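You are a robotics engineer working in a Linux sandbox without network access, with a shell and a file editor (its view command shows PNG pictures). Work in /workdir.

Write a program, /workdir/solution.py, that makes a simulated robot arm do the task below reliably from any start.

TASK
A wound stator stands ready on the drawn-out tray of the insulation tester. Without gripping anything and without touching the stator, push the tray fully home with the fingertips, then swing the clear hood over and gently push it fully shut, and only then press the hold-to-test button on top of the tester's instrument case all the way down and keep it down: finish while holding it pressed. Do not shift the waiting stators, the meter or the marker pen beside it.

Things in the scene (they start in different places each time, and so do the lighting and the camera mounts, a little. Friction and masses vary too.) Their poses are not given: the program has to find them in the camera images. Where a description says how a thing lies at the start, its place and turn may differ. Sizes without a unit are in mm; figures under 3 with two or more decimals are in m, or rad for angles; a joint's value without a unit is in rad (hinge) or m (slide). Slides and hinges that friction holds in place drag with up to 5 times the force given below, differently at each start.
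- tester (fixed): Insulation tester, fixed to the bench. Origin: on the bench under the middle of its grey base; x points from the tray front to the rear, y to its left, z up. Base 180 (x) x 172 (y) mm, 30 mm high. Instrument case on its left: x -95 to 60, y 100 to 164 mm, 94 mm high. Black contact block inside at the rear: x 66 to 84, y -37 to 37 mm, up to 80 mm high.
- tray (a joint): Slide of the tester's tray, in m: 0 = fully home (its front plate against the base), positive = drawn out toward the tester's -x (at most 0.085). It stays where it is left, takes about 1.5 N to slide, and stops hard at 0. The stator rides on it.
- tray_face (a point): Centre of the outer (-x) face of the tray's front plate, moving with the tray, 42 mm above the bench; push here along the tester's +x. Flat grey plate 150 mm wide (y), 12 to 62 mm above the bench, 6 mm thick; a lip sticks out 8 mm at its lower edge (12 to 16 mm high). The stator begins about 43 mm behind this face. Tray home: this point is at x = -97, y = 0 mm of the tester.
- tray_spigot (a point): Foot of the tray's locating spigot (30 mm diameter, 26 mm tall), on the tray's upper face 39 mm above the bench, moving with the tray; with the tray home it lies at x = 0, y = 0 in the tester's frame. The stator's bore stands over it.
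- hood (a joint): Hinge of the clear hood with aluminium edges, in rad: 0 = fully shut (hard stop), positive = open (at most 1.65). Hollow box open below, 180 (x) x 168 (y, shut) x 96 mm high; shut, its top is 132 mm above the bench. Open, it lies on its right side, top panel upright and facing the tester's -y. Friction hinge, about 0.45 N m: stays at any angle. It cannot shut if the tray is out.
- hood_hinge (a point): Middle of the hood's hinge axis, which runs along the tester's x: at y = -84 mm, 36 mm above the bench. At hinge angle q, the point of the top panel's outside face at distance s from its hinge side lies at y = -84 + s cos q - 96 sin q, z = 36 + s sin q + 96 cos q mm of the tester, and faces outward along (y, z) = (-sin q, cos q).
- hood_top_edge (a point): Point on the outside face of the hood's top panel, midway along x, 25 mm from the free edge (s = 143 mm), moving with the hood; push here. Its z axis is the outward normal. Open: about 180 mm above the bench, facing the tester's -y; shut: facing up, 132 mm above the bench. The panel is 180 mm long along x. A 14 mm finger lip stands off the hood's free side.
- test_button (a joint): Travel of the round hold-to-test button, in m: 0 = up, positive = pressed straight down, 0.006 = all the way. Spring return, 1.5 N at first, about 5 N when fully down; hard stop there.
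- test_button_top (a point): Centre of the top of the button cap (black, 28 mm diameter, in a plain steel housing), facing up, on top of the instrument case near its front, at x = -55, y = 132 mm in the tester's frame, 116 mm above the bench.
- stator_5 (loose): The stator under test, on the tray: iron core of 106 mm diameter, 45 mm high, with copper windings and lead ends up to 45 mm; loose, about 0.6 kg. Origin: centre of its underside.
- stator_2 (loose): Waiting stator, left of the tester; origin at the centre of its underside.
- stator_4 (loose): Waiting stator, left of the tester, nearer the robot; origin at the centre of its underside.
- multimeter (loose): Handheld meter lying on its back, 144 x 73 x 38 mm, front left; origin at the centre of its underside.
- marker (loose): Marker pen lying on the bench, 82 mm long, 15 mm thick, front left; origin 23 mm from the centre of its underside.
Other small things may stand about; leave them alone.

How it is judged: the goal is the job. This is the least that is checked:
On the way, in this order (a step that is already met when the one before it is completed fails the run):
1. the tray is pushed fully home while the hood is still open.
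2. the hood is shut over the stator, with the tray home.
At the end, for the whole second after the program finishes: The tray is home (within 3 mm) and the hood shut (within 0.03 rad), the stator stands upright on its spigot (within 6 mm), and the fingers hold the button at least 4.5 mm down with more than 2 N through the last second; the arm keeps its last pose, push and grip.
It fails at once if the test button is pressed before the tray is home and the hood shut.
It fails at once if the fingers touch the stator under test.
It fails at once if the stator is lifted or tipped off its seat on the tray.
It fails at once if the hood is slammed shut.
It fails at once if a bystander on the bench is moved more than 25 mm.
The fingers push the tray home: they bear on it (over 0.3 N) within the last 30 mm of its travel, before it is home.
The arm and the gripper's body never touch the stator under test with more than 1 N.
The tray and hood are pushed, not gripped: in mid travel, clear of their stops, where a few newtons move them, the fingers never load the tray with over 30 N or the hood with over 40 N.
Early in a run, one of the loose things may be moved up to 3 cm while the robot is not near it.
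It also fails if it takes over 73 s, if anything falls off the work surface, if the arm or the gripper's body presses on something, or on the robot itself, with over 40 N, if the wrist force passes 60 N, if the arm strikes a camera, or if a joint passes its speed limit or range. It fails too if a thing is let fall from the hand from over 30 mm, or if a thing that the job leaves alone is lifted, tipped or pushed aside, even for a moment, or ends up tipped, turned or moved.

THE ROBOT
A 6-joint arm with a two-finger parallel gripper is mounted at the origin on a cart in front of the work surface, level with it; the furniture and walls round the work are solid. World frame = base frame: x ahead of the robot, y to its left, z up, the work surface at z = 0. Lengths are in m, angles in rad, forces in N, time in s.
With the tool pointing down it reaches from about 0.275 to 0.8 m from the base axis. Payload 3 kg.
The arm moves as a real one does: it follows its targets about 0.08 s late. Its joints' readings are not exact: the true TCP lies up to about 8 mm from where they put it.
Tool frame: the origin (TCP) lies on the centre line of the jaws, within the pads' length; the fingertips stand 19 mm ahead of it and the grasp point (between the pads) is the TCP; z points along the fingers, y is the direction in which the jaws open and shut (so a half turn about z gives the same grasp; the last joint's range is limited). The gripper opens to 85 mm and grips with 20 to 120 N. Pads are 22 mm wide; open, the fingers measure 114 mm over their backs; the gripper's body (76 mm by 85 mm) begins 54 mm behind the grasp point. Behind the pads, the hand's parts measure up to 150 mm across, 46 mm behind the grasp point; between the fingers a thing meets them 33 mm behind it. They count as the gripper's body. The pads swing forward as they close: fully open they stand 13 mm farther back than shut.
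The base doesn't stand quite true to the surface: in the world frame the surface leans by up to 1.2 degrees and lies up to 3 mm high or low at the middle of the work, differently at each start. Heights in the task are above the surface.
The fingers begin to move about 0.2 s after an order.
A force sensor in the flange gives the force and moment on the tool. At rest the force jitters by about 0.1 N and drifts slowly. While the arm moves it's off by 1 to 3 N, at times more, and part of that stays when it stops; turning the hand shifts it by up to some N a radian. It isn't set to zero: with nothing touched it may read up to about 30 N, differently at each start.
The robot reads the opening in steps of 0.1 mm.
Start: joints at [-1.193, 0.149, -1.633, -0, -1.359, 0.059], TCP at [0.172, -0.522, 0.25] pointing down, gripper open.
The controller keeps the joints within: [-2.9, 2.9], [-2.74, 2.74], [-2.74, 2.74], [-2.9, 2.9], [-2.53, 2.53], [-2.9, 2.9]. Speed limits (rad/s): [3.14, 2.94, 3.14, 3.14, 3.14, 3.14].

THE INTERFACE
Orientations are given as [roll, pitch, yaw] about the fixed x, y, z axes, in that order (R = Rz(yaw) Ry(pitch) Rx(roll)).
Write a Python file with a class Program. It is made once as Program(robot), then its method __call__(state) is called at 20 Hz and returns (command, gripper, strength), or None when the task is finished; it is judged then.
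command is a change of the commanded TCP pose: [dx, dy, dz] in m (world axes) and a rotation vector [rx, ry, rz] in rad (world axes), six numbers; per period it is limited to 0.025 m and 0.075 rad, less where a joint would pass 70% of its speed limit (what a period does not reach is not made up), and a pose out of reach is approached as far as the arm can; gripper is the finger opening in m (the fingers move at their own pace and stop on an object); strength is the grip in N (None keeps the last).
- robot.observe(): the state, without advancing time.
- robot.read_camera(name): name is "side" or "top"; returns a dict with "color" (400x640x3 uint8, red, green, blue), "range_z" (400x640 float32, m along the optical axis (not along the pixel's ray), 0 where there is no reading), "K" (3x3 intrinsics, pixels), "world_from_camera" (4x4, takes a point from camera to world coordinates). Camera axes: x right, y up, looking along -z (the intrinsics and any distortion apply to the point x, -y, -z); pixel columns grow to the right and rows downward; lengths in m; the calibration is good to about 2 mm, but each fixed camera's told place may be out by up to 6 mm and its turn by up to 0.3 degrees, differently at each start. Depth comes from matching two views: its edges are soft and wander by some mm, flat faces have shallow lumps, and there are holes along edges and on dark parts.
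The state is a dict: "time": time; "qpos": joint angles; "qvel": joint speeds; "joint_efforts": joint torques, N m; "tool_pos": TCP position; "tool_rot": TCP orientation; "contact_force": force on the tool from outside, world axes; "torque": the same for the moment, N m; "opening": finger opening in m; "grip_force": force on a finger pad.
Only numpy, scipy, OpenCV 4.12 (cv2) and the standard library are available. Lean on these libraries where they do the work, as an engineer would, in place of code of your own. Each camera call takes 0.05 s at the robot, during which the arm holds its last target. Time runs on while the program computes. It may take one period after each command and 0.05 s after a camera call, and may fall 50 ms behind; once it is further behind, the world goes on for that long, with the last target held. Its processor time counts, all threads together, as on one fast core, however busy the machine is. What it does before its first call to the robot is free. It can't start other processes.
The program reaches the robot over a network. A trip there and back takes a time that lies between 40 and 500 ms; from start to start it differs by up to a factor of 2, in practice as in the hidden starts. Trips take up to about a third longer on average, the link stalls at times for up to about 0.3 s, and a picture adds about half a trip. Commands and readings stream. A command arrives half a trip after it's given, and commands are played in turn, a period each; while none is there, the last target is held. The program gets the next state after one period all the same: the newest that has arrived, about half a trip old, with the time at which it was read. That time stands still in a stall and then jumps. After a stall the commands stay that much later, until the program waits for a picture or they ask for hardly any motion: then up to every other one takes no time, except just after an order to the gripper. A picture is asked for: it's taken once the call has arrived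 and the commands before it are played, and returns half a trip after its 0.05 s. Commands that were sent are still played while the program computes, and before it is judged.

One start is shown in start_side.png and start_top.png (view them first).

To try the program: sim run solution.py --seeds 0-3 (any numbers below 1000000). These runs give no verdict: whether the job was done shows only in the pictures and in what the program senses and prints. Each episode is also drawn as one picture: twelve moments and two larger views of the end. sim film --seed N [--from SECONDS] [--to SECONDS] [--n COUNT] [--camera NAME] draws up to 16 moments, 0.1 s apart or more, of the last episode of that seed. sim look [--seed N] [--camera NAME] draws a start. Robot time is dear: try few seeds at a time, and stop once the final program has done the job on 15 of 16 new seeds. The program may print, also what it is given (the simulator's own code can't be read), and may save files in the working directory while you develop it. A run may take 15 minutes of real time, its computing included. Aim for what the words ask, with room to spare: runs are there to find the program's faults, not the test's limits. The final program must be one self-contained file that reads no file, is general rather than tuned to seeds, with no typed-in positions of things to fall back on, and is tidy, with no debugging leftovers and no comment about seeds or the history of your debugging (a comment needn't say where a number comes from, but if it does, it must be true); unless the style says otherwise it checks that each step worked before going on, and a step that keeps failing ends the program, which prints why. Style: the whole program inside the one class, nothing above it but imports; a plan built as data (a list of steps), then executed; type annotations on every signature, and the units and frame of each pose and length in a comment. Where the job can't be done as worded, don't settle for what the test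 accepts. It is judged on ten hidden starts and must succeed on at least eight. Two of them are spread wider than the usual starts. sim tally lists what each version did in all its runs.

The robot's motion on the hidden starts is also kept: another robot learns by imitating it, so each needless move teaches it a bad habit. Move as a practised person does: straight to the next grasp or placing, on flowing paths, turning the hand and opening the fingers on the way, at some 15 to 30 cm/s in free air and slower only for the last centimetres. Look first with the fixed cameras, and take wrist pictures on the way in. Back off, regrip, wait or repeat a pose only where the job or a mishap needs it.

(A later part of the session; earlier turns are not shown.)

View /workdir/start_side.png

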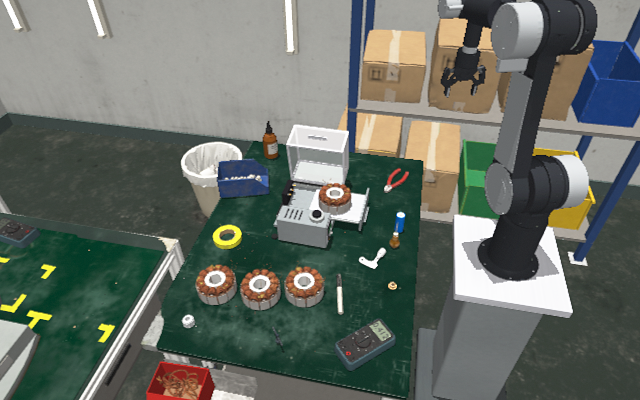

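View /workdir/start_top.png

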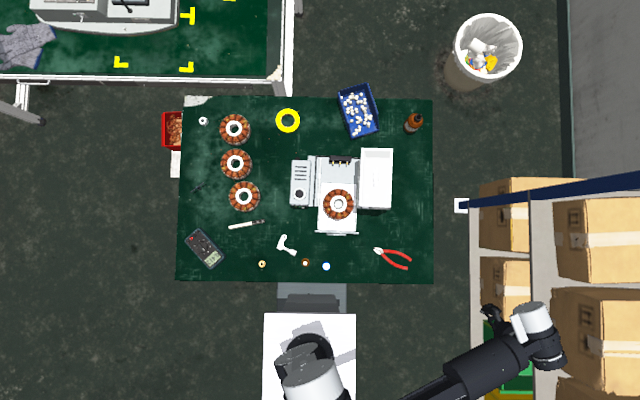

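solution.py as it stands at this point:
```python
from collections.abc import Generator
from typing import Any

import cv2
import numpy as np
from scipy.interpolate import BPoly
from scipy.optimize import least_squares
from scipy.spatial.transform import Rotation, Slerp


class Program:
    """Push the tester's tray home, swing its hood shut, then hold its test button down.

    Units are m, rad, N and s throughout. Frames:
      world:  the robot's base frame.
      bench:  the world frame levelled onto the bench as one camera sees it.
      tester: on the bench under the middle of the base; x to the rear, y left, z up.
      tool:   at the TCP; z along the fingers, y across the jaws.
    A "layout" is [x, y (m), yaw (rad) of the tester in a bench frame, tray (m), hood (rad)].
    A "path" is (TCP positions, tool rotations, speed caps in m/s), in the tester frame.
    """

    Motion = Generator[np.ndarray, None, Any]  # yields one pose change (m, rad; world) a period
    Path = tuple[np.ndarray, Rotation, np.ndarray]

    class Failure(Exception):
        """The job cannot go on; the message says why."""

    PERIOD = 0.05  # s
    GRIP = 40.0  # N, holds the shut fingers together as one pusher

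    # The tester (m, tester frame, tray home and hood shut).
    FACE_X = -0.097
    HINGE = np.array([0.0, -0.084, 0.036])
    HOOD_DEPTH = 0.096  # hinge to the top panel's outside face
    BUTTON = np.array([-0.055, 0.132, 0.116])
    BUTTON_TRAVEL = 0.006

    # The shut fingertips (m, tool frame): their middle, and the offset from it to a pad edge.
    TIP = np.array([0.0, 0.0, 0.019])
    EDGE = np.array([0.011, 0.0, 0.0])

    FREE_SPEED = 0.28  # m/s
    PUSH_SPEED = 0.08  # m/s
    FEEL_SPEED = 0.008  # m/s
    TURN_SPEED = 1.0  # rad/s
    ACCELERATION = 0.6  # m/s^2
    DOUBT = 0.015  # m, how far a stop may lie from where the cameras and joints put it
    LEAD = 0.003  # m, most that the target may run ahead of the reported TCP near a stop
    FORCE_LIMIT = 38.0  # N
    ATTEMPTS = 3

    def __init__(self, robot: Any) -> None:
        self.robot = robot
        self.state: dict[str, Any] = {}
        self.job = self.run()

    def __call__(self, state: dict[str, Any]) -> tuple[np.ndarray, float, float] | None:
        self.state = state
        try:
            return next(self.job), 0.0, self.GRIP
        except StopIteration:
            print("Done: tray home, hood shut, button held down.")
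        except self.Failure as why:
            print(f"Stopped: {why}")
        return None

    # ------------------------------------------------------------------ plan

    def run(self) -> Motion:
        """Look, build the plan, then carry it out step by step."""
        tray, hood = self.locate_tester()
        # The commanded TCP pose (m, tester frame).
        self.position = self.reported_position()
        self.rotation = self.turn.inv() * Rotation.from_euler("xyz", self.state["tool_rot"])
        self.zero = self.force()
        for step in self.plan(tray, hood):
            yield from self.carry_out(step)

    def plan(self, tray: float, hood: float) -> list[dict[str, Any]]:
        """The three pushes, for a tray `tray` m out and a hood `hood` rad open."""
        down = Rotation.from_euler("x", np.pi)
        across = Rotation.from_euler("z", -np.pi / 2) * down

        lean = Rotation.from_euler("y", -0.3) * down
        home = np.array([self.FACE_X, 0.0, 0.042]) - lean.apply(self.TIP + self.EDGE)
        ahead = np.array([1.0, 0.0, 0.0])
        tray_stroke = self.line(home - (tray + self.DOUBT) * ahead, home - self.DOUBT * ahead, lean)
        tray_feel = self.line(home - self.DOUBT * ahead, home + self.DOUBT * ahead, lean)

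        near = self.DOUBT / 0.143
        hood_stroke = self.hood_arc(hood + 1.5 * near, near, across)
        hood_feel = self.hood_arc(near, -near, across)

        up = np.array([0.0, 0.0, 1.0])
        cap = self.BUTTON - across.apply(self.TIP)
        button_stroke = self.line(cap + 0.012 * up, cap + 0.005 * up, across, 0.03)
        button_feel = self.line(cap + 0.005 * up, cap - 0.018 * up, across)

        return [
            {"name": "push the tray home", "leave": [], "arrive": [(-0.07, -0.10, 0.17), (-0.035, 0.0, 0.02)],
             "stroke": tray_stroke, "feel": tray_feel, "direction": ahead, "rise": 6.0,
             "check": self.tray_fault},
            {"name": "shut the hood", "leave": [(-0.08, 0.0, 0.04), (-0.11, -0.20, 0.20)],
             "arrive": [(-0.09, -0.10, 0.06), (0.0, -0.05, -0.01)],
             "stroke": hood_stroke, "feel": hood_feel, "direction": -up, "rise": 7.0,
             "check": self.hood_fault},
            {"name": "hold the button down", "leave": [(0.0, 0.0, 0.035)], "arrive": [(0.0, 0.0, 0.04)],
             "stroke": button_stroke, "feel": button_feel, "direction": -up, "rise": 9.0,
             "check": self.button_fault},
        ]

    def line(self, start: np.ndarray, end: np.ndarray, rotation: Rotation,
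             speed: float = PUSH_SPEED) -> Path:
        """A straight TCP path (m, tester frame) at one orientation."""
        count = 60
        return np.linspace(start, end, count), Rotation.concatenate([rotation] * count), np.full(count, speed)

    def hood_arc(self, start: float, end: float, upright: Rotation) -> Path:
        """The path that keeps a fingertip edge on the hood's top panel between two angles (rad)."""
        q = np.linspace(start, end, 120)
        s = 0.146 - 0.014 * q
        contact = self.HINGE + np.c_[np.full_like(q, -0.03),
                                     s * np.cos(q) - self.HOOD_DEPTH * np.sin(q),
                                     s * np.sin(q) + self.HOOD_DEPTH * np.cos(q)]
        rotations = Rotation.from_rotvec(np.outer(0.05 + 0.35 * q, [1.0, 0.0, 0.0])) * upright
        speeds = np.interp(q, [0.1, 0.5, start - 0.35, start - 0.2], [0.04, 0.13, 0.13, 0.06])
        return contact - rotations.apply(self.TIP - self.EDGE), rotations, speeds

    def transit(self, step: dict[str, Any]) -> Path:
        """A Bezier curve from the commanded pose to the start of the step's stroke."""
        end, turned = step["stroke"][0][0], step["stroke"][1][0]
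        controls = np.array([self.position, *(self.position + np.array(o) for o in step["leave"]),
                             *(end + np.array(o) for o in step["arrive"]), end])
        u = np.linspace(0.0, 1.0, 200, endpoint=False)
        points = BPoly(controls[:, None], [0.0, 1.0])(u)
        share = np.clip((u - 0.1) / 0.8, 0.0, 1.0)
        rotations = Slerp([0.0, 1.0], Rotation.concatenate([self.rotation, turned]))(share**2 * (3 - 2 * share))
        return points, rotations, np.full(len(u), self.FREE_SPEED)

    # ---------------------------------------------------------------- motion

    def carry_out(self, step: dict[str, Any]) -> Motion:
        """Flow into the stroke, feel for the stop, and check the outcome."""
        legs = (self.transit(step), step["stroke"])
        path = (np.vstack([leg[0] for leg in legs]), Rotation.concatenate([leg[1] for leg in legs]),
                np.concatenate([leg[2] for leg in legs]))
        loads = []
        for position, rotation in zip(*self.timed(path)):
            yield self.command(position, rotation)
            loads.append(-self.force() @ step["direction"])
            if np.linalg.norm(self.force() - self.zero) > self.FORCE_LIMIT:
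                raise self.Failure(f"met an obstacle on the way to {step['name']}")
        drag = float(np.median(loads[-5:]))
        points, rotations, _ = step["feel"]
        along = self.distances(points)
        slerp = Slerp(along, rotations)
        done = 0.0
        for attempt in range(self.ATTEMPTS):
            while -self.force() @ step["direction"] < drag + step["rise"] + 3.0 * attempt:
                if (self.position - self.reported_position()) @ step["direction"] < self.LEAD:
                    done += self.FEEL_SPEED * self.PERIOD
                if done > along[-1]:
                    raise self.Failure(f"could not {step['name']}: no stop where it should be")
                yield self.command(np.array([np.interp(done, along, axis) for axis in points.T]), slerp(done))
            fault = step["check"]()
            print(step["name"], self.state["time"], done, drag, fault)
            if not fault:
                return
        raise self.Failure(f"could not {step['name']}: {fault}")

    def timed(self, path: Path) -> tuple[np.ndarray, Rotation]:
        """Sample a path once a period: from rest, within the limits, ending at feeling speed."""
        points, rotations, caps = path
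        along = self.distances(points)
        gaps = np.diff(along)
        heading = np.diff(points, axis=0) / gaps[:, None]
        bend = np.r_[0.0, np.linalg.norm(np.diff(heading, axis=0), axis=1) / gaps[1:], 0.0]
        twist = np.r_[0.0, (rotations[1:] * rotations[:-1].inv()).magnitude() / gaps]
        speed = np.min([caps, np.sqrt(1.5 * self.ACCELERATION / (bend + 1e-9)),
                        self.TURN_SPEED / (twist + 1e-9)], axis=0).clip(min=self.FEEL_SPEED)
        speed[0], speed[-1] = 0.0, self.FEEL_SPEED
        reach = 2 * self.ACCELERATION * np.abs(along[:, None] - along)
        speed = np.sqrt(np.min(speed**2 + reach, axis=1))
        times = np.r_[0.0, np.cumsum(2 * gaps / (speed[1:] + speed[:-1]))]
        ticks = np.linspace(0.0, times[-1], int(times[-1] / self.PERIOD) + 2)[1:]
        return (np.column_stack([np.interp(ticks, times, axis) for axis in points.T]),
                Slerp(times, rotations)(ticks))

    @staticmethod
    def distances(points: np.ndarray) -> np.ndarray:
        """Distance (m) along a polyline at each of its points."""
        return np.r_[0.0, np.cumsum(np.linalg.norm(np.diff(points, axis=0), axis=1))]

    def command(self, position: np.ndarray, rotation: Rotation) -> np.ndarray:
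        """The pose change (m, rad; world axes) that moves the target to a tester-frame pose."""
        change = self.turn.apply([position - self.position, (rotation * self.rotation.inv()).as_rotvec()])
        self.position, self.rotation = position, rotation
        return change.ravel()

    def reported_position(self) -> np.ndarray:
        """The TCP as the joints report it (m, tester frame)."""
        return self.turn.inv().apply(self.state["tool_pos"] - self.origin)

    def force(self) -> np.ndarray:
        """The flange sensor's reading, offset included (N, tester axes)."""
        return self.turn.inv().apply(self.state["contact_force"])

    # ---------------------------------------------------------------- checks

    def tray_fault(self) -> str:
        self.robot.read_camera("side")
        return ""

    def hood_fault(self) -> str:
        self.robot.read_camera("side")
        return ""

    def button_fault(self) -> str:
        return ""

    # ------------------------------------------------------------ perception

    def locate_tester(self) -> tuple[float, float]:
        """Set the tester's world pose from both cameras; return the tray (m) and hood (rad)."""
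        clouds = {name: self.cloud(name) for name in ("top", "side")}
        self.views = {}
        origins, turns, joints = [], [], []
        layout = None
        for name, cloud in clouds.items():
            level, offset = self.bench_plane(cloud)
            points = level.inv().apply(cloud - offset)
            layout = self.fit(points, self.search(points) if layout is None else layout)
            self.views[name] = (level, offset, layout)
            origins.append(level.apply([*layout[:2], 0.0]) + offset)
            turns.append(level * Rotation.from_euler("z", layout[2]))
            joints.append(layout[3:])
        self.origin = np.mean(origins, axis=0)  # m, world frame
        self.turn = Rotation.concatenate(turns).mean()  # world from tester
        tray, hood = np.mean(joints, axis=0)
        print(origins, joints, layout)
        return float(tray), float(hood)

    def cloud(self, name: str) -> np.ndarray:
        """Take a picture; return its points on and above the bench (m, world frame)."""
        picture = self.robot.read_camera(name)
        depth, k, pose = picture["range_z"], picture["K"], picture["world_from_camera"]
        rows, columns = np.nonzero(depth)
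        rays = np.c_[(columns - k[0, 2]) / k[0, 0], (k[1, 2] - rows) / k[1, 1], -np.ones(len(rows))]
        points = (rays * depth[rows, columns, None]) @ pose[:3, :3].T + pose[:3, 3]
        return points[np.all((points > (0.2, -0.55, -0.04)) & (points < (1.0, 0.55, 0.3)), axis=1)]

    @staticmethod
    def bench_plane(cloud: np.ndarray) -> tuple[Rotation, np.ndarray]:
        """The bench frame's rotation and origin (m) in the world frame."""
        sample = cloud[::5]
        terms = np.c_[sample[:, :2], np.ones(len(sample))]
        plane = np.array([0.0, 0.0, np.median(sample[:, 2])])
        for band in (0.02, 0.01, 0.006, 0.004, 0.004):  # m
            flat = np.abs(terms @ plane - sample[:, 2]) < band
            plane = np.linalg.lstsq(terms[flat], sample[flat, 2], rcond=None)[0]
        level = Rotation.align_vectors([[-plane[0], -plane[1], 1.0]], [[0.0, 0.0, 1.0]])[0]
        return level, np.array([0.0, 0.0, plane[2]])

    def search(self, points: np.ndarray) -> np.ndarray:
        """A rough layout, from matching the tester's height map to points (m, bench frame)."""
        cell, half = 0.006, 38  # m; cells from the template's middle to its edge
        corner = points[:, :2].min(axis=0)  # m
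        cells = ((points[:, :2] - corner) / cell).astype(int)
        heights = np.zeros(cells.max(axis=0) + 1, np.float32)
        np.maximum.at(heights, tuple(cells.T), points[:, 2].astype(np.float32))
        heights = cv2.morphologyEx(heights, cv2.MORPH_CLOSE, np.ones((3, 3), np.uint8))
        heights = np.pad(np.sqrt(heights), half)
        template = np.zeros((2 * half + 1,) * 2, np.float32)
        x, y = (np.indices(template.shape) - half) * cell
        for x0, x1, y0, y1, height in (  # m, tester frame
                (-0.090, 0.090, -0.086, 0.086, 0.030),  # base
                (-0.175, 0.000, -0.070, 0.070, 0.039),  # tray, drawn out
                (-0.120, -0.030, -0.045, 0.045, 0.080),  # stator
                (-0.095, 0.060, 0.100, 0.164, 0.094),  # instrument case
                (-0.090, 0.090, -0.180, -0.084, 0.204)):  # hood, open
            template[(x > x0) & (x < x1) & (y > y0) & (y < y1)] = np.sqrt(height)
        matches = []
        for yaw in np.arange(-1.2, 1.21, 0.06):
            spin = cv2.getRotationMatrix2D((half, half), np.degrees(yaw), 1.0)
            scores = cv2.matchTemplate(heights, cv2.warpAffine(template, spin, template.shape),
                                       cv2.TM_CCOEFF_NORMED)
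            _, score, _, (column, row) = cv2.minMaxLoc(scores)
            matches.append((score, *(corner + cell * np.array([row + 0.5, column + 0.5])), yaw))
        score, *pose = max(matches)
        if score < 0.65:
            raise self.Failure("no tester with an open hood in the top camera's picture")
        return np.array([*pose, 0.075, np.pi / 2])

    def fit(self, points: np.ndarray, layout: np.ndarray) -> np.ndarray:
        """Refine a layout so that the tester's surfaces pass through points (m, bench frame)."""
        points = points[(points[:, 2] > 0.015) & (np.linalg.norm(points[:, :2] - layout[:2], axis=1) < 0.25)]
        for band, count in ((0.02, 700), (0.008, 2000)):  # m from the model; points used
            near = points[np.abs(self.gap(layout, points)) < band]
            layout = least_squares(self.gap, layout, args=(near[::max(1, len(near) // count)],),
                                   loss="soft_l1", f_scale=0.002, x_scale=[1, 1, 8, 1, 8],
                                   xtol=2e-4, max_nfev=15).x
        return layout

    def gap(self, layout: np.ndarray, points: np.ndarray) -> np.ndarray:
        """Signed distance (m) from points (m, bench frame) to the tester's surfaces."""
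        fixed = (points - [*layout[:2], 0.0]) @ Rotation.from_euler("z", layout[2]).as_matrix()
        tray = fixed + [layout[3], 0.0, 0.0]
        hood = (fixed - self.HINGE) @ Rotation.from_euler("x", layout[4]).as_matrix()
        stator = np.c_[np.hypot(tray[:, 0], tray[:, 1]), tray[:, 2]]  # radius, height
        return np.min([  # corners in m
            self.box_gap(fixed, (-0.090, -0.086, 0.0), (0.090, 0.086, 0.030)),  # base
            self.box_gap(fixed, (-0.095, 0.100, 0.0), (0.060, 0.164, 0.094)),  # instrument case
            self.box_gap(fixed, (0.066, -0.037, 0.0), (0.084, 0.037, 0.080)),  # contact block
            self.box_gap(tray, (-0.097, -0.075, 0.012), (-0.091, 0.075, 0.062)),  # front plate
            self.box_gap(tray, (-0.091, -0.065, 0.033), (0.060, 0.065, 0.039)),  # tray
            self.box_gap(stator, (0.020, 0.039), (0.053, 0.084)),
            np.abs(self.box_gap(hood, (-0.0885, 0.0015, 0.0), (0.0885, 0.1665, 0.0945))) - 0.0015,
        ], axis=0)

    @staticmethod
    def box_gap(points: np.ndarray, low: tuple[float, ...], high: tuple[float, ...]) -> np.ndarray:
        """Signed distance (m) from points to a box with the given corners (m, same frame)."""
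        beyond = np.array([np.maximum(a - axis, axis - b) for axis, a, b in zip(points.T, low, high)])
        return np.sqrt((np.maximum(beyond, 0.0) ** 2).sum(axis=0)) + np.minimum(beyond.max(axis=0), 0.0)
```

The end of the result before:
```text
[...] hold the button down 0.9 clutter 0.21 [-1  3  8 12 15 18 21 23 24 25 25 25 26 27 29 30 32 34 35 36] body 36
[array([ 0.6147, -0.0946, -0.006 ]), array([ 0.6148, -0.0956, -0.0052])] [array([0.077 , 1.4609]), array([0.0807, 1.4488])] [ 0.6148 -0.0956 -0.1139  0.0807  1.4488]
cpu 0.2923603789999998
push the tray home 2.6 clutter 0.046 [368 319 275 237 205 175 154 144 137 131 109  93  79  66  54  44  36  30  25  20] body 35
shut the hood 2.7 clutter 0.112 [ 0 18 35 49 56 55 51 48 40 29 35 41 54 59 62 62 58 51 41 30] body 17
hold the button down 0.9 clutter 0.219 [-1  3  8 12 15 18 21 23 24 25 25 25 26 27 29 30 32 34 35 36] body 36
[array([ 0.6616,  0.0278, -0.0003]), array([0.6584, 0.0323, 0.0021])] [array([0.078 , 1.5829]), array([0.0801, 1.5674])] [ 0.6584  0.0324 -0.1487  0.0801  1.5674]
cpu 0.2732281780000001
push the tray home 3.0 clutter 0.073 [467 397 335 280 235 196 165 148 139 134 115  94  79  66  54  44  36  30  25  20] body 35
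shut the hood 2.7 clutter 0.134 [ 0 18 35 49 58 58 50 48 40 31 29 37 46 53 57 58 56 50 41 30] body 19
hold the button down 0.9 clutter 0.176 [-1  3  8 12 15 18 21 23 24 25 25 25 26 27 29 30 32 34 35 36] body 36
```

```bash
cd /workdir; sed -i 's/0.05 + 0.35 \* q/0.05 + 0.4 * q/; s/(-0.09, -0.10, 0.06), (0.0, -0.05, -0.01)/(-0.10, -0.12, 0.06), (0.0, -0.06, 0.0)/' solution.py; cat solution.py logtail.py > dev.py; sim run dev.py --seeds 0; ls pics logs
cat > an.py <<'E'
import pickle,numpy as np,sys
np.set_printoptions(precision=1,suppress=True,linewidth=170,floatmode='fixed')
d=pickle.load(open(sys.argv[1],'rb'));R=d['turn'];z=d['log'][0][0]['contact_force']
a=float(sys.argv[2]) if len(sys.argv)>2 else 0;b=float(sys.argv[3]) if len(sys.argv)>3 else 99
for i,(st,o,p) in enumerate(d['log']):
    if a<=st['time']<=b: print(i,'%.2f'%st['time'],'cmd',p*1e3,'meas',(st['tool_pos']-d['origin'])@R*1e3,'F',(st['contact_force']-z)@R,'%.1f'%(st['opening']*1e3),np.round(st['qpos'],2).tolist() if i%10==0 else '')
E
python3 an.py logs/*.pkl
```

```text
seed 0: ran (8.12 s, 0.17 s of it while the program computed)
  peaks (forces smoothed over 0.04 s; joint_speed as a share of its limit): {'wrist_N': 42.24, 'joint_speed': 0.25}
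  printed:
    [array([ 0.60021511, -0.17794664,  0.00225507]), array([ 0.59260136, -0.16888524, -0.00503128])] [array([0.07752351, 1.61102839]), array([0.07861117, 1.58397658])] [ 0.59261572 -0.16892037 -0.25999727  0.07861117  1.58397658]
    push the tray home 6.575 0.021600000000000005 10.051305747451424 
    Stopped: met an obstacle on the way to shut the hood
    /workdir/logs/15662262.pkl
seed 0 drawn, picture: /workdir/pics/film_9_0.png
1 run
logs:
15662262.pkl

pics:
film_9_0.png
look_1.png
0 0.00 cmd [-321.9 -441.0  253.8] meas [-322.1 -443.0  253.9] F [0.0 0.0 0.0] 85.4 [-1.19, 0.15, -1.63, 0.0, -1.36, 0.06]
1 0.43 cmd [-321.6 -439.1  253.6] meas [-322.1 -443.0  253.9] F [-0.1  0.0 -0.1] 85.4 
2 0.47 cmd [-321.2 -436.2  253.4] meas [-322.1 -443.0  253.9] F [ 0.1 -0.2 -0.3] 85.4 
3 0.53 cmd [-320.6 -431.2  252.9] meas [-322.1 -443.0  254.0] F [-0.2  0.2 -0.7] 85.4 
4 0.57 cmd [-319.7 -424.7  252.3] meas [-322.1 -442.7  254.3] F [-0.4 -0.3 -0.7] 85.4 
5 0.62 cmd [-318.6 -416.8  251.6] meas [-322.0 -440.6  254.4] F [-0.5 -1.2 -0.2] 85.4 
6 0.68 cmd [-317.3 -407.4  250.6] meas [-321.8 -436.3  253.9] F [-1.4 -0.9  0.1] 79.8 
7 0.72 cmd [-315.8 -396.5  249.4] meas [-321.4 -431.3  253.2] F [-0.8 -1.2 -0.4] 74.3 
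8 0.78 cmd [-314.0 -384.2  247.8] meas [-320.2 -422.5  252.0] F [-1.5 -0.9  0.4] 66.3 
9 0.83 cmd [-312.1 -370.8  246.0] meas [-318.9 -412.6  251.1] F [-0.8 -0.1  0.4] 57.8 
10 0.88 cmd [-310.1 -357.2  244.0] meas [-317.8 -404.9  250.7] F [-1.1 -1.8 -0.1] 50.3 [-1.14, 0.08, -1.72, 0.0, -1.35, 0.11]
11 0.93 cmd [-308.1 -343.7  241.8] meas [-316.4 -397.2  249.9] F [-0.2 -1.6 -0.7] 43.9 
12 0.98 cmd [-306.1 -330.2  239.4] meas [-314.4 -383.6  248.0] F [-0.5 -1.5 -0.8] 34.8 
13 1.03 cmd [-304.0 -316.7  236.8] meas [-312.6 -370.2  246.0] F [-0.3  0.2  0.8] 26.9 
14 1.08 cmd [-302.0 -303.3  234.0] meas [-310.8 -356.3  244.0] F [-0.7  0.5  0.2] 18.8 
15 1.13 cmd [-299.8 -289.9  231.1] meas [-308.8 -342.6  241.9] F [ 0.0  0.6 -0.5] 10.9 
16 1.18 cmd [-297.7 -276.6  227.9] meas [-306.7 -329.1  239.7] F [ 0.2 -0.4 -0.1] 3.3 
17 1.23 cmd [-295.5 -263.3  224.5] meas [-305.0 -317.9  237.7] F [ 0.1 -0.4  0.0] 0.2 
18 1.28 cmd [-293.2 -250.1  220.9] meas [-302.5 -302.4  234.5] F [-1.3 -0.5  0.3] 0.0 
19 1.33 cmd [-291.0 -237.0  217.0] meas [-300.5 -289.2  231.5] F [-1.5 -0.4 -0.4] 0.0 
20 1.38 cmd [-288.6 -223.9  212.9] meas [-298.7 -278.3  228.9] F [-0.7  0.6 -1.2] 0.0 [-0.93, -0.14, -1.97, 0.0, -1.3, 0.3]
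21 1.43 cmd [-286.3 -211.0  208.6] meas [-296.3 -263.0  225.0] F [ 0.0 -1.1 -0.2] 0.0 
22 1.48 cmd [-283.8 -198.1  204.0] meas [-294.1 -250.0  221.4] F [-0.5 -0.0  0.3] 0.0 
23 1.53 cmd [-281.4 -185.4  199.2] meas [-291.8 -237.1  217.6] F [-1.8  0.0 -0.5] 0.0 
24 1.57 cmd [-278.8 -172.7  194.0] meas [-289.9 -226.4  214.2] F [-1.3 -0.1  0.0] 0.0 
25 1.62 cmd [-276.2 -160.2  188.7] meas [-287.5 -213.5  209.9] F [-0.9  0.7  0.9] 0.0 
26 1.68 cmd [-273.6 -147.8  183.0] meas [-285.0 -200.8  205.4] F [-1.2 -1.0 -0.0] 0.0 
27 1.73 cmd [-270.8 -135.6  177.0] meas [-282.5 -188.1  200.6] F [-1.0  0.6 -0.6] 0.0 
28 1.78 cmd [-268.0 -123.6  170.8] meas [-279.4 -173.3  194.7] F [-3.2 -0.4 -0.3] 0.0 
29 1.82 cmd [-265.1 -111.7  164.2] meas [-277.1 -162.9  190.2] F [-1.4 -0.3  0.2] 0.0 
30 1.88 cmd [-262.1 -100.4  157.5] meas [-274.3 -150.4  184.5] F [-1.2 -0.6 -0.2] 0.0 [-0.62, -0.33, -2.22, 0.0, -1.16, 0.35]
31 1.93 cmd [-259.2  -89.7  150.7] meas [-271.4 -137.9  178.6] F [-0.6  0.2 -0.4] 0.0 
32 1.98 cmd [-256.3  -79.8  144.1] meas [-267.9 -123.6  171.3] F [-1.8 -1.1 -0.4] 0.0 
33 2.03 cmd [-253.4  -70.4  137.3] meas [-264.9 -111.6  164.7] F [-1.4  0.1 -0.1] 0.0 
34 2.08 cmd [-250.4  -61.5  130.6] meas [-261.9 -100.0  158.0] F [-2.6 -0.9 -0.5] 0.0 
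35 2.13 cmd [-247.4  -53.0  123.7] meas [-258.9  -89.0  151.2] F [-3.0 -0.6 -0.1] 0.0 
36 2.18 cmd [-244.3  -44.9  116.7] meas [-255.9  -78.8  144.5] F [-3.9 -1.0 -0.8] 0.0 
37 2.23 cmd [-240.9  -37.2  109.5] meas [-252.9  -69.2  137.8] F [-3.5 -0.6 -0.3] 0.0 
38 2.27 cmd [-237.4  -29.7  101.9] meas [-250.4  -61.7  132.3] F [-3.1 -0.5 -0.6] 0.0 
39 2.33 cmd [-233.4  -22.3   93.8] meas [-246.4  -51.8  125.4] F [-3.5 -0.1 -1.0] 0.0 
40 2.38 cmd [-228.9  -15.3   85.4] meas [-242.6  -43.9  119.8] F [-4.1 -2.2 -1.4] 0.0 [-0.33, -0.38, -2.41, 0.0, -0.88, 0.17]
41 2.43 cmd [-224.5   -9.8   77.7] meas [-238.7  -36.3  113.4] F [-3.6 -1.6 -1.4] 0.0 
42 2.48 cmd [-220.1   -5.6   71.1] meas [-234.7  -29.1  106.4] F [-4.3 -2.6 -1.3] 0.0 
43 2.53 cmd [-216.0   -2.7   65.7] meas [-230.4  -22.1   98.6] F [-6.4 -3.0 -0.5] 0.0 
44 2.58 cmd [-212.1   -1.0   61.4] meas [-225.9  -15.8   90.6] F [-4.2 -2.0 -1.2] 0.0 
45 2.63 cmd [-208.7   -0.2   58.6] meas [-221.6  -10.5   83.0] F [-4.0 -2.5 -1.5] 0.0 
46 2.68 cmd [-206.1    0.0   56.9] meas [-218.6   -6.2   75.2] F [-3.7 -2.6 -1.8] 0.0 
47 2.73 cmd [-203.0    0.0   56.9] meas [-217.3   -3.1   67.2] F [-3.9 -1.8 -2.9] 0.0 
48 2.77 cmd [-199.1    0.0   56.9] meas [-215.9   -1.3   62.2] F [-4.3 -1.9 -3.0] 0.0 
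49 2.83 cmd [-195.1    0.0   56.9] meas [-213.2   -0.2   58.4] F [-4.5 -2.4 -1.5] 0.0 
50 2.88 cmd [-191.2    0.0   56.9] meas [-209.5    0.2   56.6] F [-4.3 -3.1 -1.8] 0.0 [-0.22, -0.2, -2.43, 0.0, -0.62, 0.04]
51 2.93 cmd [-187.2    0.0   56.9] meas [-205.5    0.4   56.8] F [-4.4 -2.0 -1.6] 0.0 
52 2.98 cmd [-183.2    0.0   56.9] meas [-200.6    0.6   57.6] F [-4.5 -3.0 -1.3] 0.0 
53 3.02 cmd [-179.3    0.0   56.9] meas [-196.2    0.8   58.3] F [-4.1 -3.3 -0.7] 0.0 
54 3.08 cmd [-175.3    0.0   56.9] meas [-191.3    1.0   58.7] F [-4.1 -2.0 -1.2] 0.0 
55 3.12 cmd [-171.3    0.0   56.9] meas [-187.5    1.1   58.4] F [-11.2  -4.0   7.4] -0.0 
56 3.18 cmd [-167.4    0.0   56.9] meas [-183.5    1.3   57.8] F [-13.1  -4.1   6.8] -0.0 
57 3.23 cmd [-163.4    0.0   56.9] meas [-180.5    1.4   57.6] F [-13.9  -5.2   8.5] -0.0 
58 3.28 cmd [-159.5    0.0   56.9] meas [-175.9    1.6   57.5] F [-11.2  -5.9   4.8] -0.0 
59 3.33 cmd [-155.5    0.0   56.9] meas [-172.0    1.7   57.4] F [-12.0  -7.2   4.9] -0.0 
60 3.38 cmd [-151.5    0.0   56.9] meas [-168.8    1.9   57.4] F [-12.7  -8.1   4.9] 0.0 [-0.22, -0.08, -2.32, -0.0, -0.61, 0.04]
61 3.43 cmd [-147.6    0.0   56.9] meas [-164.2    2.1   57.3] F [-12.2  -7.8   4.5] 0.0 
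62 3.48 cmd [-143.6    0.0   56.9] meas [-161.0    2.2   57.3] F [-12.1  -7.7   4.1] 0.0 
63 3.53 cmd [-139.6    0.0   56.9] meas [-156.4    2.4   57.2] F [-12.0  -7.9   3.4] 0.0 
64 3.58 cmd [-135.7    0.0   56.9] meas [-152.5    2.5   57.2] F [-11.9  -8.6   3.7] 0.0 
65 3.63 cmd [-131.9    0.0   56.9] meas [-148.6    2.7   57.2] F [-12.4  -9.2   2.6] 0.0 
66 3.68 cmd [-129.3    0.0   56.9] meas [-144.6    2.9   57.2] F [-12.3  -8.7   3.8] 0.0 
67 3.73 cmd [-128.1    0.0   56.9] meas [-141.4    3.0   57.2] F [-12.8  -9.4   3.3] 0.0 
68 3.78 cmd [-128.1    0.0   56.9] meas [-136.8    3.2   57.1] F [-11.6  -9.5   3.5] 0.0 
69 3.83 cmd [-128.1    0.0   56.9] meas [-133.7    3.2   57.1] F [-11.0  -7.6   3.9] 0.0 
70 3.88 cmd [-127.7    0.0   56.9] meas [-130.9    3.2   57.1] F [-10.8  -4.9   4.5] -0.0 [-0.22, 0.03, -2.22, 0.0, -0.6, 0.04]
71 3.93 cmd [-127.3    0.0   56.9] meas [-129.1    3.2   57.1] F [-11.4  -4.6   4.8] -0.0 
72 3.98 cmd [-126.9    0.0   56.9] meas [-128.9    3.2   57.1] F [-11.5  -5.0   6.0] -0.0 
73 4.03 cmd [-126.5    0.0   56.9] meas [-128.9    3.2   57.1] F [-12.0  -4.8   6.0] -0.0 
74 4.08 cmd [-126.1    0.0   56.9] meas [-128.9    3.2   57.1] F [-12.1  -5.0   5.6] -0.0 
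75 4.13 cmd [-125.7    0.0   56.9] meas [-128.6    3.2   57.2] F [-11.7  -5.7   3.5] -0.0 
76 4.18 cmd [-125.3    0.0   56.9] meas [-128.3    3.2   57.2] F [-12.1  -5.5   4.3] -0.0 
77 4.23 cmd [-124.9    0.0   56.9] meas [-127.8    3.2   57.2] F [-11.6  -5.7   4.4] -0.0 
78 4.28 cmd [-124.5    0.0   56.9] meas [-127.5    3.3   57.2] F [-11.4  -5.7   4.3] 0.0 
79 4.33 cmd [-124.1    0.0   56.9] meas [-127.0    3.3   57.2] F [-11.9  -6.0   4.1] 0.0 
80 4.38 cmd [-123.7    0.0   56.9] meas [-126.5    3.3   57.2] F [-12.0  -6.4   3.9] 0.0 [-0.22, 0.04, -2.21, 0.0, -0.6, 0.04]
81 4.43 cmd [-123.3    0.0   56.9] meas [-126.1    3.3   57.2] F [-12.0  -6.2   4.0] 0.0 
82 4.48 cmd [-122.9    0.0   56.9] meas [-125.7    3.3   57.2] F [-11.8  -6.5   4.2] 0.0 
83 4.53 cmd [-122.5    0.0   56.9] meas [-125.4    3.3   57.2] F [-11.7  -6.6   4.4] 0.0 
84 4.58 cmd [-122.1    0.0   56.9] meas [-124.9    3.3   57.2] F [-11.5  -7.0   4.3] 0.0 
85 4.62 cmd [-121.7    0.0   56.9] meas [-124.6    3.4   57.2] F [-11.9  -7.6   4.4] 0.0 
86 4.68 cmd [-121.3    0.0   56.9] meas [-124.1    3.4   57.2] F [-12.1  -7.9   4.7] 0.0 
87 4.72 cmd [-120.9    0.0   56.9] meas [-123.7    3.4   57.2] F [-11.7  -7.5   4.4] 0.0 
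88 4.78 cmd [-120.5    0.0   56.9] meas [-123.2    3.4   57.2] F [-11.9  -8.1   4.1] 0.0 
89 4.83 cmd [-120.1    0.0   56.9] meas [-122.9    3.4   57.2] F [-11.9  -8.1   4.1] 0.0 
90 4.88 cmd [-119.7    0.0   56.9] meas [-122.5    3.4   57.2] F [-11.8  -8.5   4.2] 0.0 [-0.22, 0.05, -2.2, -0.0, -0.6, 0.04]
91 4.93 cmd [-119.3    0.0   56.9] meas [-122.0    3.4   57.3] F [-11.7  -8.0   4.2] 0.0 
92 4.98 cmd [-118.9    0.0   56.9] meas [-121.6    3.5   57.3] F [-11.7  -8.6   4.1] 0.0 
93 5.03 cmd [-118.5    0.0   56.9] meas [-121.3    3.5   57.2] F [-11.9  -8.3   3.4] 0.0 
94 5.08 cmd [-118.1    0.0   56.9] meas [-120.8    3.5   57.2] F [-12.0  -8.4   4.3] 0.0 
95 5.13 cmd [-117.7    0.0   56.9] meas [-120.4    3.5   57.2] F [-12.2  -8.8   4.0] 0.0 
96 5.18 cmd [-117.3    0.0   56.9] meas [-120.0    3.5   57.2] F [-11.9  -7.9   4.1] 0.0 
97 5.23 cmd [-116.9    0.0   56.9] meas [-119.6    3.4   57.2] F [-11.8  -4.5   4.5] 0.0 
98 5.28 cmd [-116.5    0.0   56.9] meas [-119.1    3.4   57.3] F [-11.6  -4.0   3.9] 0.0 
99 5.33 cmd [-116.1    0.0   56.9] meas [-118.7    3.4   57.3] F [-11.9  -4.1   3.9] 0.0 
100 5.38 cmd [-115.7    0.0   56.9] meas [-118.3    3.4   57.3] F [-11.8  -3.8   4.2] 0.0 [-0.22, 0.06, -2.19, 0.0, -0.6, 0.04]
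101 5.43 cmd [-115.3    0.0   56.9] meas [-117.9    3.4   57.3] F [-11.8  -4.4   3.9] 0.0 
102 5.47 cmd [-114.9    0.0   56.9] meas [-117.5    3.4   57.3] F [-11.9  -4.6   4.1] 0.0 
103 5.53 cmd [-114.5    0.0   56.9] meas [-117.1    3.4   57.3] F [-11.6  -5.2   4.1] 0.0 
104 5.58 cmd [-114.1    0.0   56.9] meas [-116.7    3.4   57.3] F [-11.7  -4.9   3.8] 0.0 
105 5.63 cmd [-113.7    0.0   56.9] meas [-116.2    3.5   57.3] F [-12.1  -5.2   4.0] 0.0 
106 5.67 cmd [-113.3    0.0   56.9] meas [-115.9    3.5   57.3] F [-11.4  -5.3   4.1] 0.0 
107 5.73 cmd [-112.9    0.0   56.9] meas [-115.4    3.5   57.3] F [-11.3  -5.8   4.5] 0.0 
108 5.78 cmd [-112.5    0.0   56.9] meas [-115.1    3.5   57.3] F [-11.6  -5.8   4.3] 0.0 
109 5.83 cmd [-112.1    0.0   56.9] meas [-114.6    3.5   57.3] F [-11.7  -5.9   3.9] 0.0 
110 5.88 cmd [-111.7    0.0   56.9] meas [-114.2    3.5   57.3] F [-11.5  -6.2   4.1] 0.0 [-0.22, 0.07, -2.18, 0.0, -0.6, 0.04]
111 5.93 cmd [-111.3    0.0   56.9] meas [-113.7    3.5   57.3] F [-11.4  -6.0   3.9] 0.0 
112 5.97 cmd [-110.9    0.0   56.9] meas [-113.4    3.6   57.3] F [-11.5  -6.6   4.2] 0.0 
113 6.03 cmd [-110.5    0.0   56.9] meas [-113.0    3.6   57.3] F [-11.7  -6.3   4.1] 0.0 
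114 6.08 cmd [-110.1    0.0   56.9] meas [-112.5    3.6   57.3] F [-11.8  -6.4   3.5] 0.0 
115 6.13 cmd [-109.7    0.0   56.9] meas [-112.1    3.6   57.3] F [-11.9  -7.0   3.6] 0.0 
116 6.18 cmd [-109.3    0.0   56.9] meas [-111.6    3.6   57.3] F [-11.7  -7.1   3.9] 0.0 
117 6.23 cmd [-108.9    0.0   56.9] meas [-111.2    3.6   57.3] F [-11.7  -7.6   3.8] 0.0 
118 6.28 cmd [-108.5    0.0   56.9] meas [-110.9    3.6   57.4] F [-11.7  -7.5   3.7] 0.0 
119 6.33 cmd [-108.1    0.0   56.9] meas [-110.4    3.5   57.4] F [-11.7  -4.3   3.8] 0.0 
120 6.38 cmd [-107.7    0.0   56.9] meas [-110.0    3.5   57.4] F [-11.3  -2.5   3.4] 0.0 [-0.22, 0.08, -2.17, 0.0, -0.6, 0.04]
121 6.42 cmd [-107.3    0.0   56.9] meas [-109.6    3.5   57.4] F [-11.9  -3.0   3.4] 0.0 
122 6.47 cmd [-106.9    0.0   56.9] meas [-109.2    3.5   57.4] F [-12.0  -2.7   4.1] 0.0 
123 6.53 cmd [-106.5    0.0   56.9] meas [-108.8    3.5   57.3] F [-17.2  -3.6   7.5] 0.0 
124 6.58 cmd [-107.7   -0.0   57.5] meas [-108.7    3.5   57.2] F [-23.7  -3.3  14.5] 0.0 
125 6.78 cmd [-107.7   -0.0   57.5] meas [-108.5    3.5   57.1] F [-35.6  -3.2  27.1] 0.0
```

```bash
cd /workdir; cat > kin.py <<'E'
import pickle,numpy as np,glob
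from scipy.optimize import least_squares
from scipy.spatial.transform import Rotation as Ro
np.set_printoptions(precision=4,suppress=True,linewidth=190)
d=pickle.load(open(sorted(glob.glob('logs/*'))[0],'rb'));L=d['log']
Q=np.array([s['qpos'] for s,_,_ in L]);P=np.array([s['tool_pos'] for s,_,_ in L])
def fk(q,p):
    a=q[:,1];b=a-q[:,2];c=b-q[:,4]
    r=p[0]+p[2]*np.sin(a)+p[3]*np.sin(b)+p[4]*np.sin(c)+p[5]*np.cos(b);z=p[1]+p[2]*np.cos(a)+p[3]*np.cos(b)+p[4]*np.cos(c)-p[5]*np.sin(b)
    return np.c_[r*np.cos(q[:,0]),r*np.sin(q[:,0]),z]
r=least_squares(lambda p:(fk(Q,p)-P).ravel(),[0,.2,.4,.4,.3,0]);print(r.x,abs(r.fun).max())
C=np.array([d['turn']@p+d['origin'] for _,_,p in L])
for i in list(range(40,75))+list(range(75,118,5))+list(range(118,126)):
    s=L[i][0];print(i,'%.4f'%np.arctan2(C[i-4,1],C[i-4,0]),s['qpos'],s['joint_efforts'].round(1),s['qvel'][:3])
E
python3 kin.py
```

View /workdir/pics/film_9_0.png

```text
[0.     0.283  0.3768 0.5043 0.2996 0.    ] 0.03160814606065529
40 -0.4193 [-0.3316 -0.3821 -2.4086  0.0001 -0.8786  0.1729] [14.9 37.2  8.4 -3.3  4.2 -1. ] [ 0.4231  0.0787 -0.2564]
41 -0.3978 [-0.3111 -0.3759 -2.4208  0.0001 -0.8442  0.145 ] [14.8 41.2  8.4 -2.3  4.4 -1. ] [ 0.3963  0.1704 -0.2302]
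42 -0.3771 [-0.2917 -0.365  -2.4315  0.0001 -0.8079  0.1156] [14.5 44.8  9.2 -0.9  4.6 -1. ] [ 0.3769  0.2669 -0.1981]
43 -0.3569 [-0.2736 -0.349  -2.4403  0.0001 -0.7695  0.0864] [12.9 46.3 11.1  0.7  4.2 -0.9] [ 0.3486  0.3689 -0.1517]
44 -0.3380 [-0.2573 -0.3284 -2.4462  0.0001 -0.7314  0.0614] [10.6 41.1 13.3  1.8  3.2 -0.8] [ 0.3006  0.4525 -0.0822]
45 -0.3231 [-0.2437 -0.3044 -2.4482  0.0001 -0.6975  0.0451] [ 9.9 33.9 14.3  1.9  2.5 -0.7] [0.2429 0.504  0.0007]
46 -0.3118 [-0.233  -0.2788 -2.4482  0.0001 -0.6699  0.0399] [ 9.3 25.7 28.6  0.3  2.1 -0.7] [0.1887 0.5172 0.0032]
47 -0.3040 [-0.2251 -0.2533 -2.4471  0.0001 -0.6495  0.0399] [ 8.3 13.1 36.6 -1.4  2.3  0.4] [0.1293 0.4955 0.0565]
48 -0.2992 [-0.2207 -0.2337 -2.4435  0.0001 -0.6371  0.0413] [ 8.1  3.  35.  -2.3  2.6  0.8] [0.0798 0.437  0.1113]
49 -0.2969 [-0.218  -0.2143 -2.4371  0.0001 -0.6262  0.0438] [ 8.8 -5.5 30.7 -2.9  2.5  0.8] [0.0291 0.3363 0.1368]
50 -0.2962 [-0.2174 -0.1976 -2.4282  0.0001 -0.6187  0.0447] [ 9.5  5.8 33.9 -3.4  2.4  0.7] [-0.0014  0.2466  0.1721]
51 -0.2959 [-0.2174 -0.1858 -2.4183  0.0001 -0.6159  0.0447] [ 7.  18.6 33.4 -3.8  3.   0.7] [0.0013 0.2352 0.2215]
52 -0.2956 [-0.2174 -0.1736 -2.4064  0.0001 -0.6138  0.0447] [ 5.1 21.2 30.5 -4.   3.1  0.5] [-0.0007  0.2532  0.2486]
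53 -0.2953 [-0.2174 -0.1628 -2.396   0.0001 -0.6118  0.0447] [ 3.5 19.6 28.5 -4.2  3.   0.2] [-0.0012  0.2681  0.2487]
54 -0.2949 [-0.2174 -0.1493 -2.3838  0.0001 -0.6095  0.0447] [ 1.6 16.8 27.7 -4.4  2.8 -0.1] [0.     0.2721 0.2365]
55 -0.2946 [-0.2174 -0.1358 -2.3727  0.     -0.6089  0.0447] [-0.4 14.6 29.6 -4.5  4.  -0.5] [0.0018 0.2669 0.2072]
56 -0.2943 [-0.2174 -0.1207 -2.3603  0.     -0.6089  0.0447] [-1.6 12.8 29.7 -4.3  4.6 -0.8] [-0.0001  0.2446  0.2072]
57 -0.2940 [-0.2174 -0.1105 -2.3517  0.     -0.6084  0.0447] [-2.4 13.5 30.1 -4.1  4.8 -1. ] [0.0005 0.2386 0.2066]
58 -0.2937 [-0.2175 -0.0968 -2.3396 -0.     -0.6069  0.0437] [-3.5 14.  30.4 -3.9  4.7 -0.8] [-0.0007  0.2324  0.2063]
59 -0.2934 [-0.2175 -0.0854 -2.3293 -0.     -0.6059  0.0432] [-4.5 13.8 30.7 -3.8  4.7 -0.8] [-0.001  0.228  0.206]
60 -0.2931 [-0.2175 -0.0759 -2.3207 -0.     -0.6052  0.0427] [-5.3 13.4 30.9 -3.6  4.8 -0.8] [-0.0015  0.2255  0.2062]
61 -0.2928 [-0.2175 -0.0628 -2.3086 -0.     -0.6045  0.0421] [-6.4 13.  31.1 -3.4  4.9 -0.8] [0.0004 0.2256 0.2074]
62 -0.2925 [-0.2175 -0.0535 -2.2999 -0.     -0.604   0.0416] [-7.1 12.5 31.2 -3.3  4.8 -0.8] [-0.0005  0.2232  0.2076]
63 -0.2922 [-0.2175 -0.0407 -2.2878 -0.     -0.6034  0.041 ] [-8.2 12.  31.3 -3.1  4.9 -0.8] [-0.0006  0.2185  0.2087]
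64 -0.2919 [-0.2175 -0.0297 -2.2773 -0.     -0.6031  0.0405] [-9.1 11.5 31.5 -2.9  4.9 -0.8] [-0.0006  0.2178  0.2084]
65 -0.2916 [-0.2175 -0.0189 -2.2669 -0.     -0.6028  0.04  ] [-9.9 11.  31.6 -2.8  4.9 -0.9] [-0.0007  0.2142  0.2092]
66 -0.2914 [-0.2175 -0.0082 -2.2564 -0.0001 -0.6027  0.0395] [-10.7  10.6  31.6  -2.6   4.9  -0.8] [0.0006 0.2133 0.21  ]
67 -0.2911 [-0.2175  0.0006 -2.2476 -0.     -0.6027  0.0391] [-11.4  10.1  31.7  -2.5   4.9  -0.8] [-0.0002  0.2106  0.21  ]
68 -0.2908 [-0.2175  0.0128 -2.2354 -0.     -0.6027  0.0386] [-12.2   6.   30.2  -2.3   4.9  -0.9] [-0.0003  0.2038  0.2045]
69 -0.2906 [-0.2177  0.0208 -2.2274 -0.     -0.6026  0.0382] [-9.8 -0.7 27.4 -2.3  4.9 -0.8] [-0.0069  0.177   0.1789]
70 -0.2904 [-0.2181  0.0283 -2.2199  0.     -0.6026  0.0379] [-10.1  -7.1  24.   -2.2   4.7  -0.8] [-0.0045  0.1177  0.1188]
71 -0.2904 [-0.2182  0.0327 -2.2153  0.     -0.6026  0.0377] [-10.6  -7.6  23.6  -2.2   4.7  -0.8] [-0.0001  0.0368  0.0364]
72 -0.2904 [-0.2182  0.0334 -2.2146  0.     -0.6026  0.0377] [-10.6  -1.   26.3  -2.2   4.7  -0.8] [0.0005 0.0016 0.0007]
73 -0.2904 [-0.2182  0.0334 -2.2147  0.     -0.6026  0.0376] [-10.7   4.8  29.   -2.2   4.7  -0.8] [-0.0007 -0.0013 -0.0008]
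74 -0.2903 [-0.2182  0.0334 -2.2146  0.     -0.6026  0.0376] [-10.8   9.8  30.9  -2.1   4.7  -0.8] [-0.0007 -0.0006  0.0029]
75 -0.2903 [-0.2182  0.0338 -2.2141  0.     -0.6027  0.0376] [-10.9   8.1  30.8  -2.1   4.7  -0.8] [-0.0009  0.0153  0.0155]
80 -0.2902 [-0.2182  0.0392 -2.2086  0.     -0.6026  0.0374] [-11.2   5.3  29.8  -2.    4.6  -0.8] [-0.0021  0.0208  0.0205]
85 -0.2901 [-0.2182  0.0442 -2.2034 -0.     -0.6026  0.0372] [-11.7   5.2  29.8  -2.    4.5  -0.8] [-0.0003  0.0212  0.0207]
90 -0.2899 [-0.2182  0.0493 -2.198  -0.     -0.6026  0.037 ] [-12.    5.   29.8  -1.9   4.4  -0.8] [-0.0004  0.0207  0.023 ]
95 -0.2898 [-0.2182  0.0547 -2.1926 -0.0001 -0.6026  0.0368] [-12.4   4.8  29.9  -1.9   4.2  -0.8] [-0.      0.0206  0.0214]
100 -0.2897 [-0.2187  0.0598 -2.1872  0.     -0.6027  0.0364] [-11.5   4.5  29.9  -1.8   4.1  -0.8] [0.0005 0.0203 0.022 ]
105 -0.2896 [-0.2187  0.0649 -2.1818  0.     -0.6027  0.0362] [-11.9   4.4  29.9  -1.7   3.9  -0.8] [-0.0004  0.0211  0.0219]
110 -0.2895 [-0.2187  0.07   -2.1764  0.     -0.6027  0.036 ] [-12.3   4.2  30.1  -1.7   3.8  -0.8] [-0.0007  0.0203  0.0215]
115 -0.2893 [-0.2187  0.075  -2.1711 -0.     -0.6026  0.0359] [-12.6   4.1  30.   -1.6   3.5  -0.8] [-0.0004  0.0183  0.0203]
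118 -0.2893 [-0.2188  0.0779 -2.168  -0.     -0.6026  0.0358] [-12.8   4.   30.1  -1.6   3.4  -0.8] [-0.0006  0.0197  0.0218]
119 -0.2892 [-0.219   0.0791 -2.1668  0.     -0.6027  0.0356] [-10.5   3.9  30.1  -1.5   3.4  -0.8] [-0.0054  0.0192  0.0203]
120 -0.2892 [-0.2192  0.0799 -2.1658  0.0001 -0.6026  0.0355] [-11.4   3.9  30.   -1.5   3.3  -0.8] [-0.0012  0.0199  0.0209]
121 -0.2892 [-0.2192  0.0809 -2.1648  0.0001 -0.6027  0.0355] [-11.8   3.8  30.1  -1.6   3.3  -0.8] [0.0016 0.0198 0.0215]
122 -0.2892 [-0.2192  0.0819 -2.1637  0.0001 -0.6026  0.0354] [-11.8   3.8  30.1  -1.5   3.3  -0.7] [0.0007 0.0203 0.0215]
123 -0.2892 [-0.2192  0.0831 -2.1625  0.0001 -0.6029  0.0354] [-11.9   3.9  30.8  -1.5   3.2  -0.8] [-0.001   0.0193  0.0166]
124 -0.2891 [-0.2192  0.0838 -2.162   0.0001 -0.603   0.0353] [-12.    5.1  32.2  -1.5   3.2  -0.7] [-0.0005  0.0166  0.0118]
125 -0.2891 [-0.2192  0.0858 -2.1596  0.0001 -0.6056  0.0352] [-12.1   8.1  32.8  -1.4   4.3  -0.8] [-0.0004  0.0017  0.0023]
```

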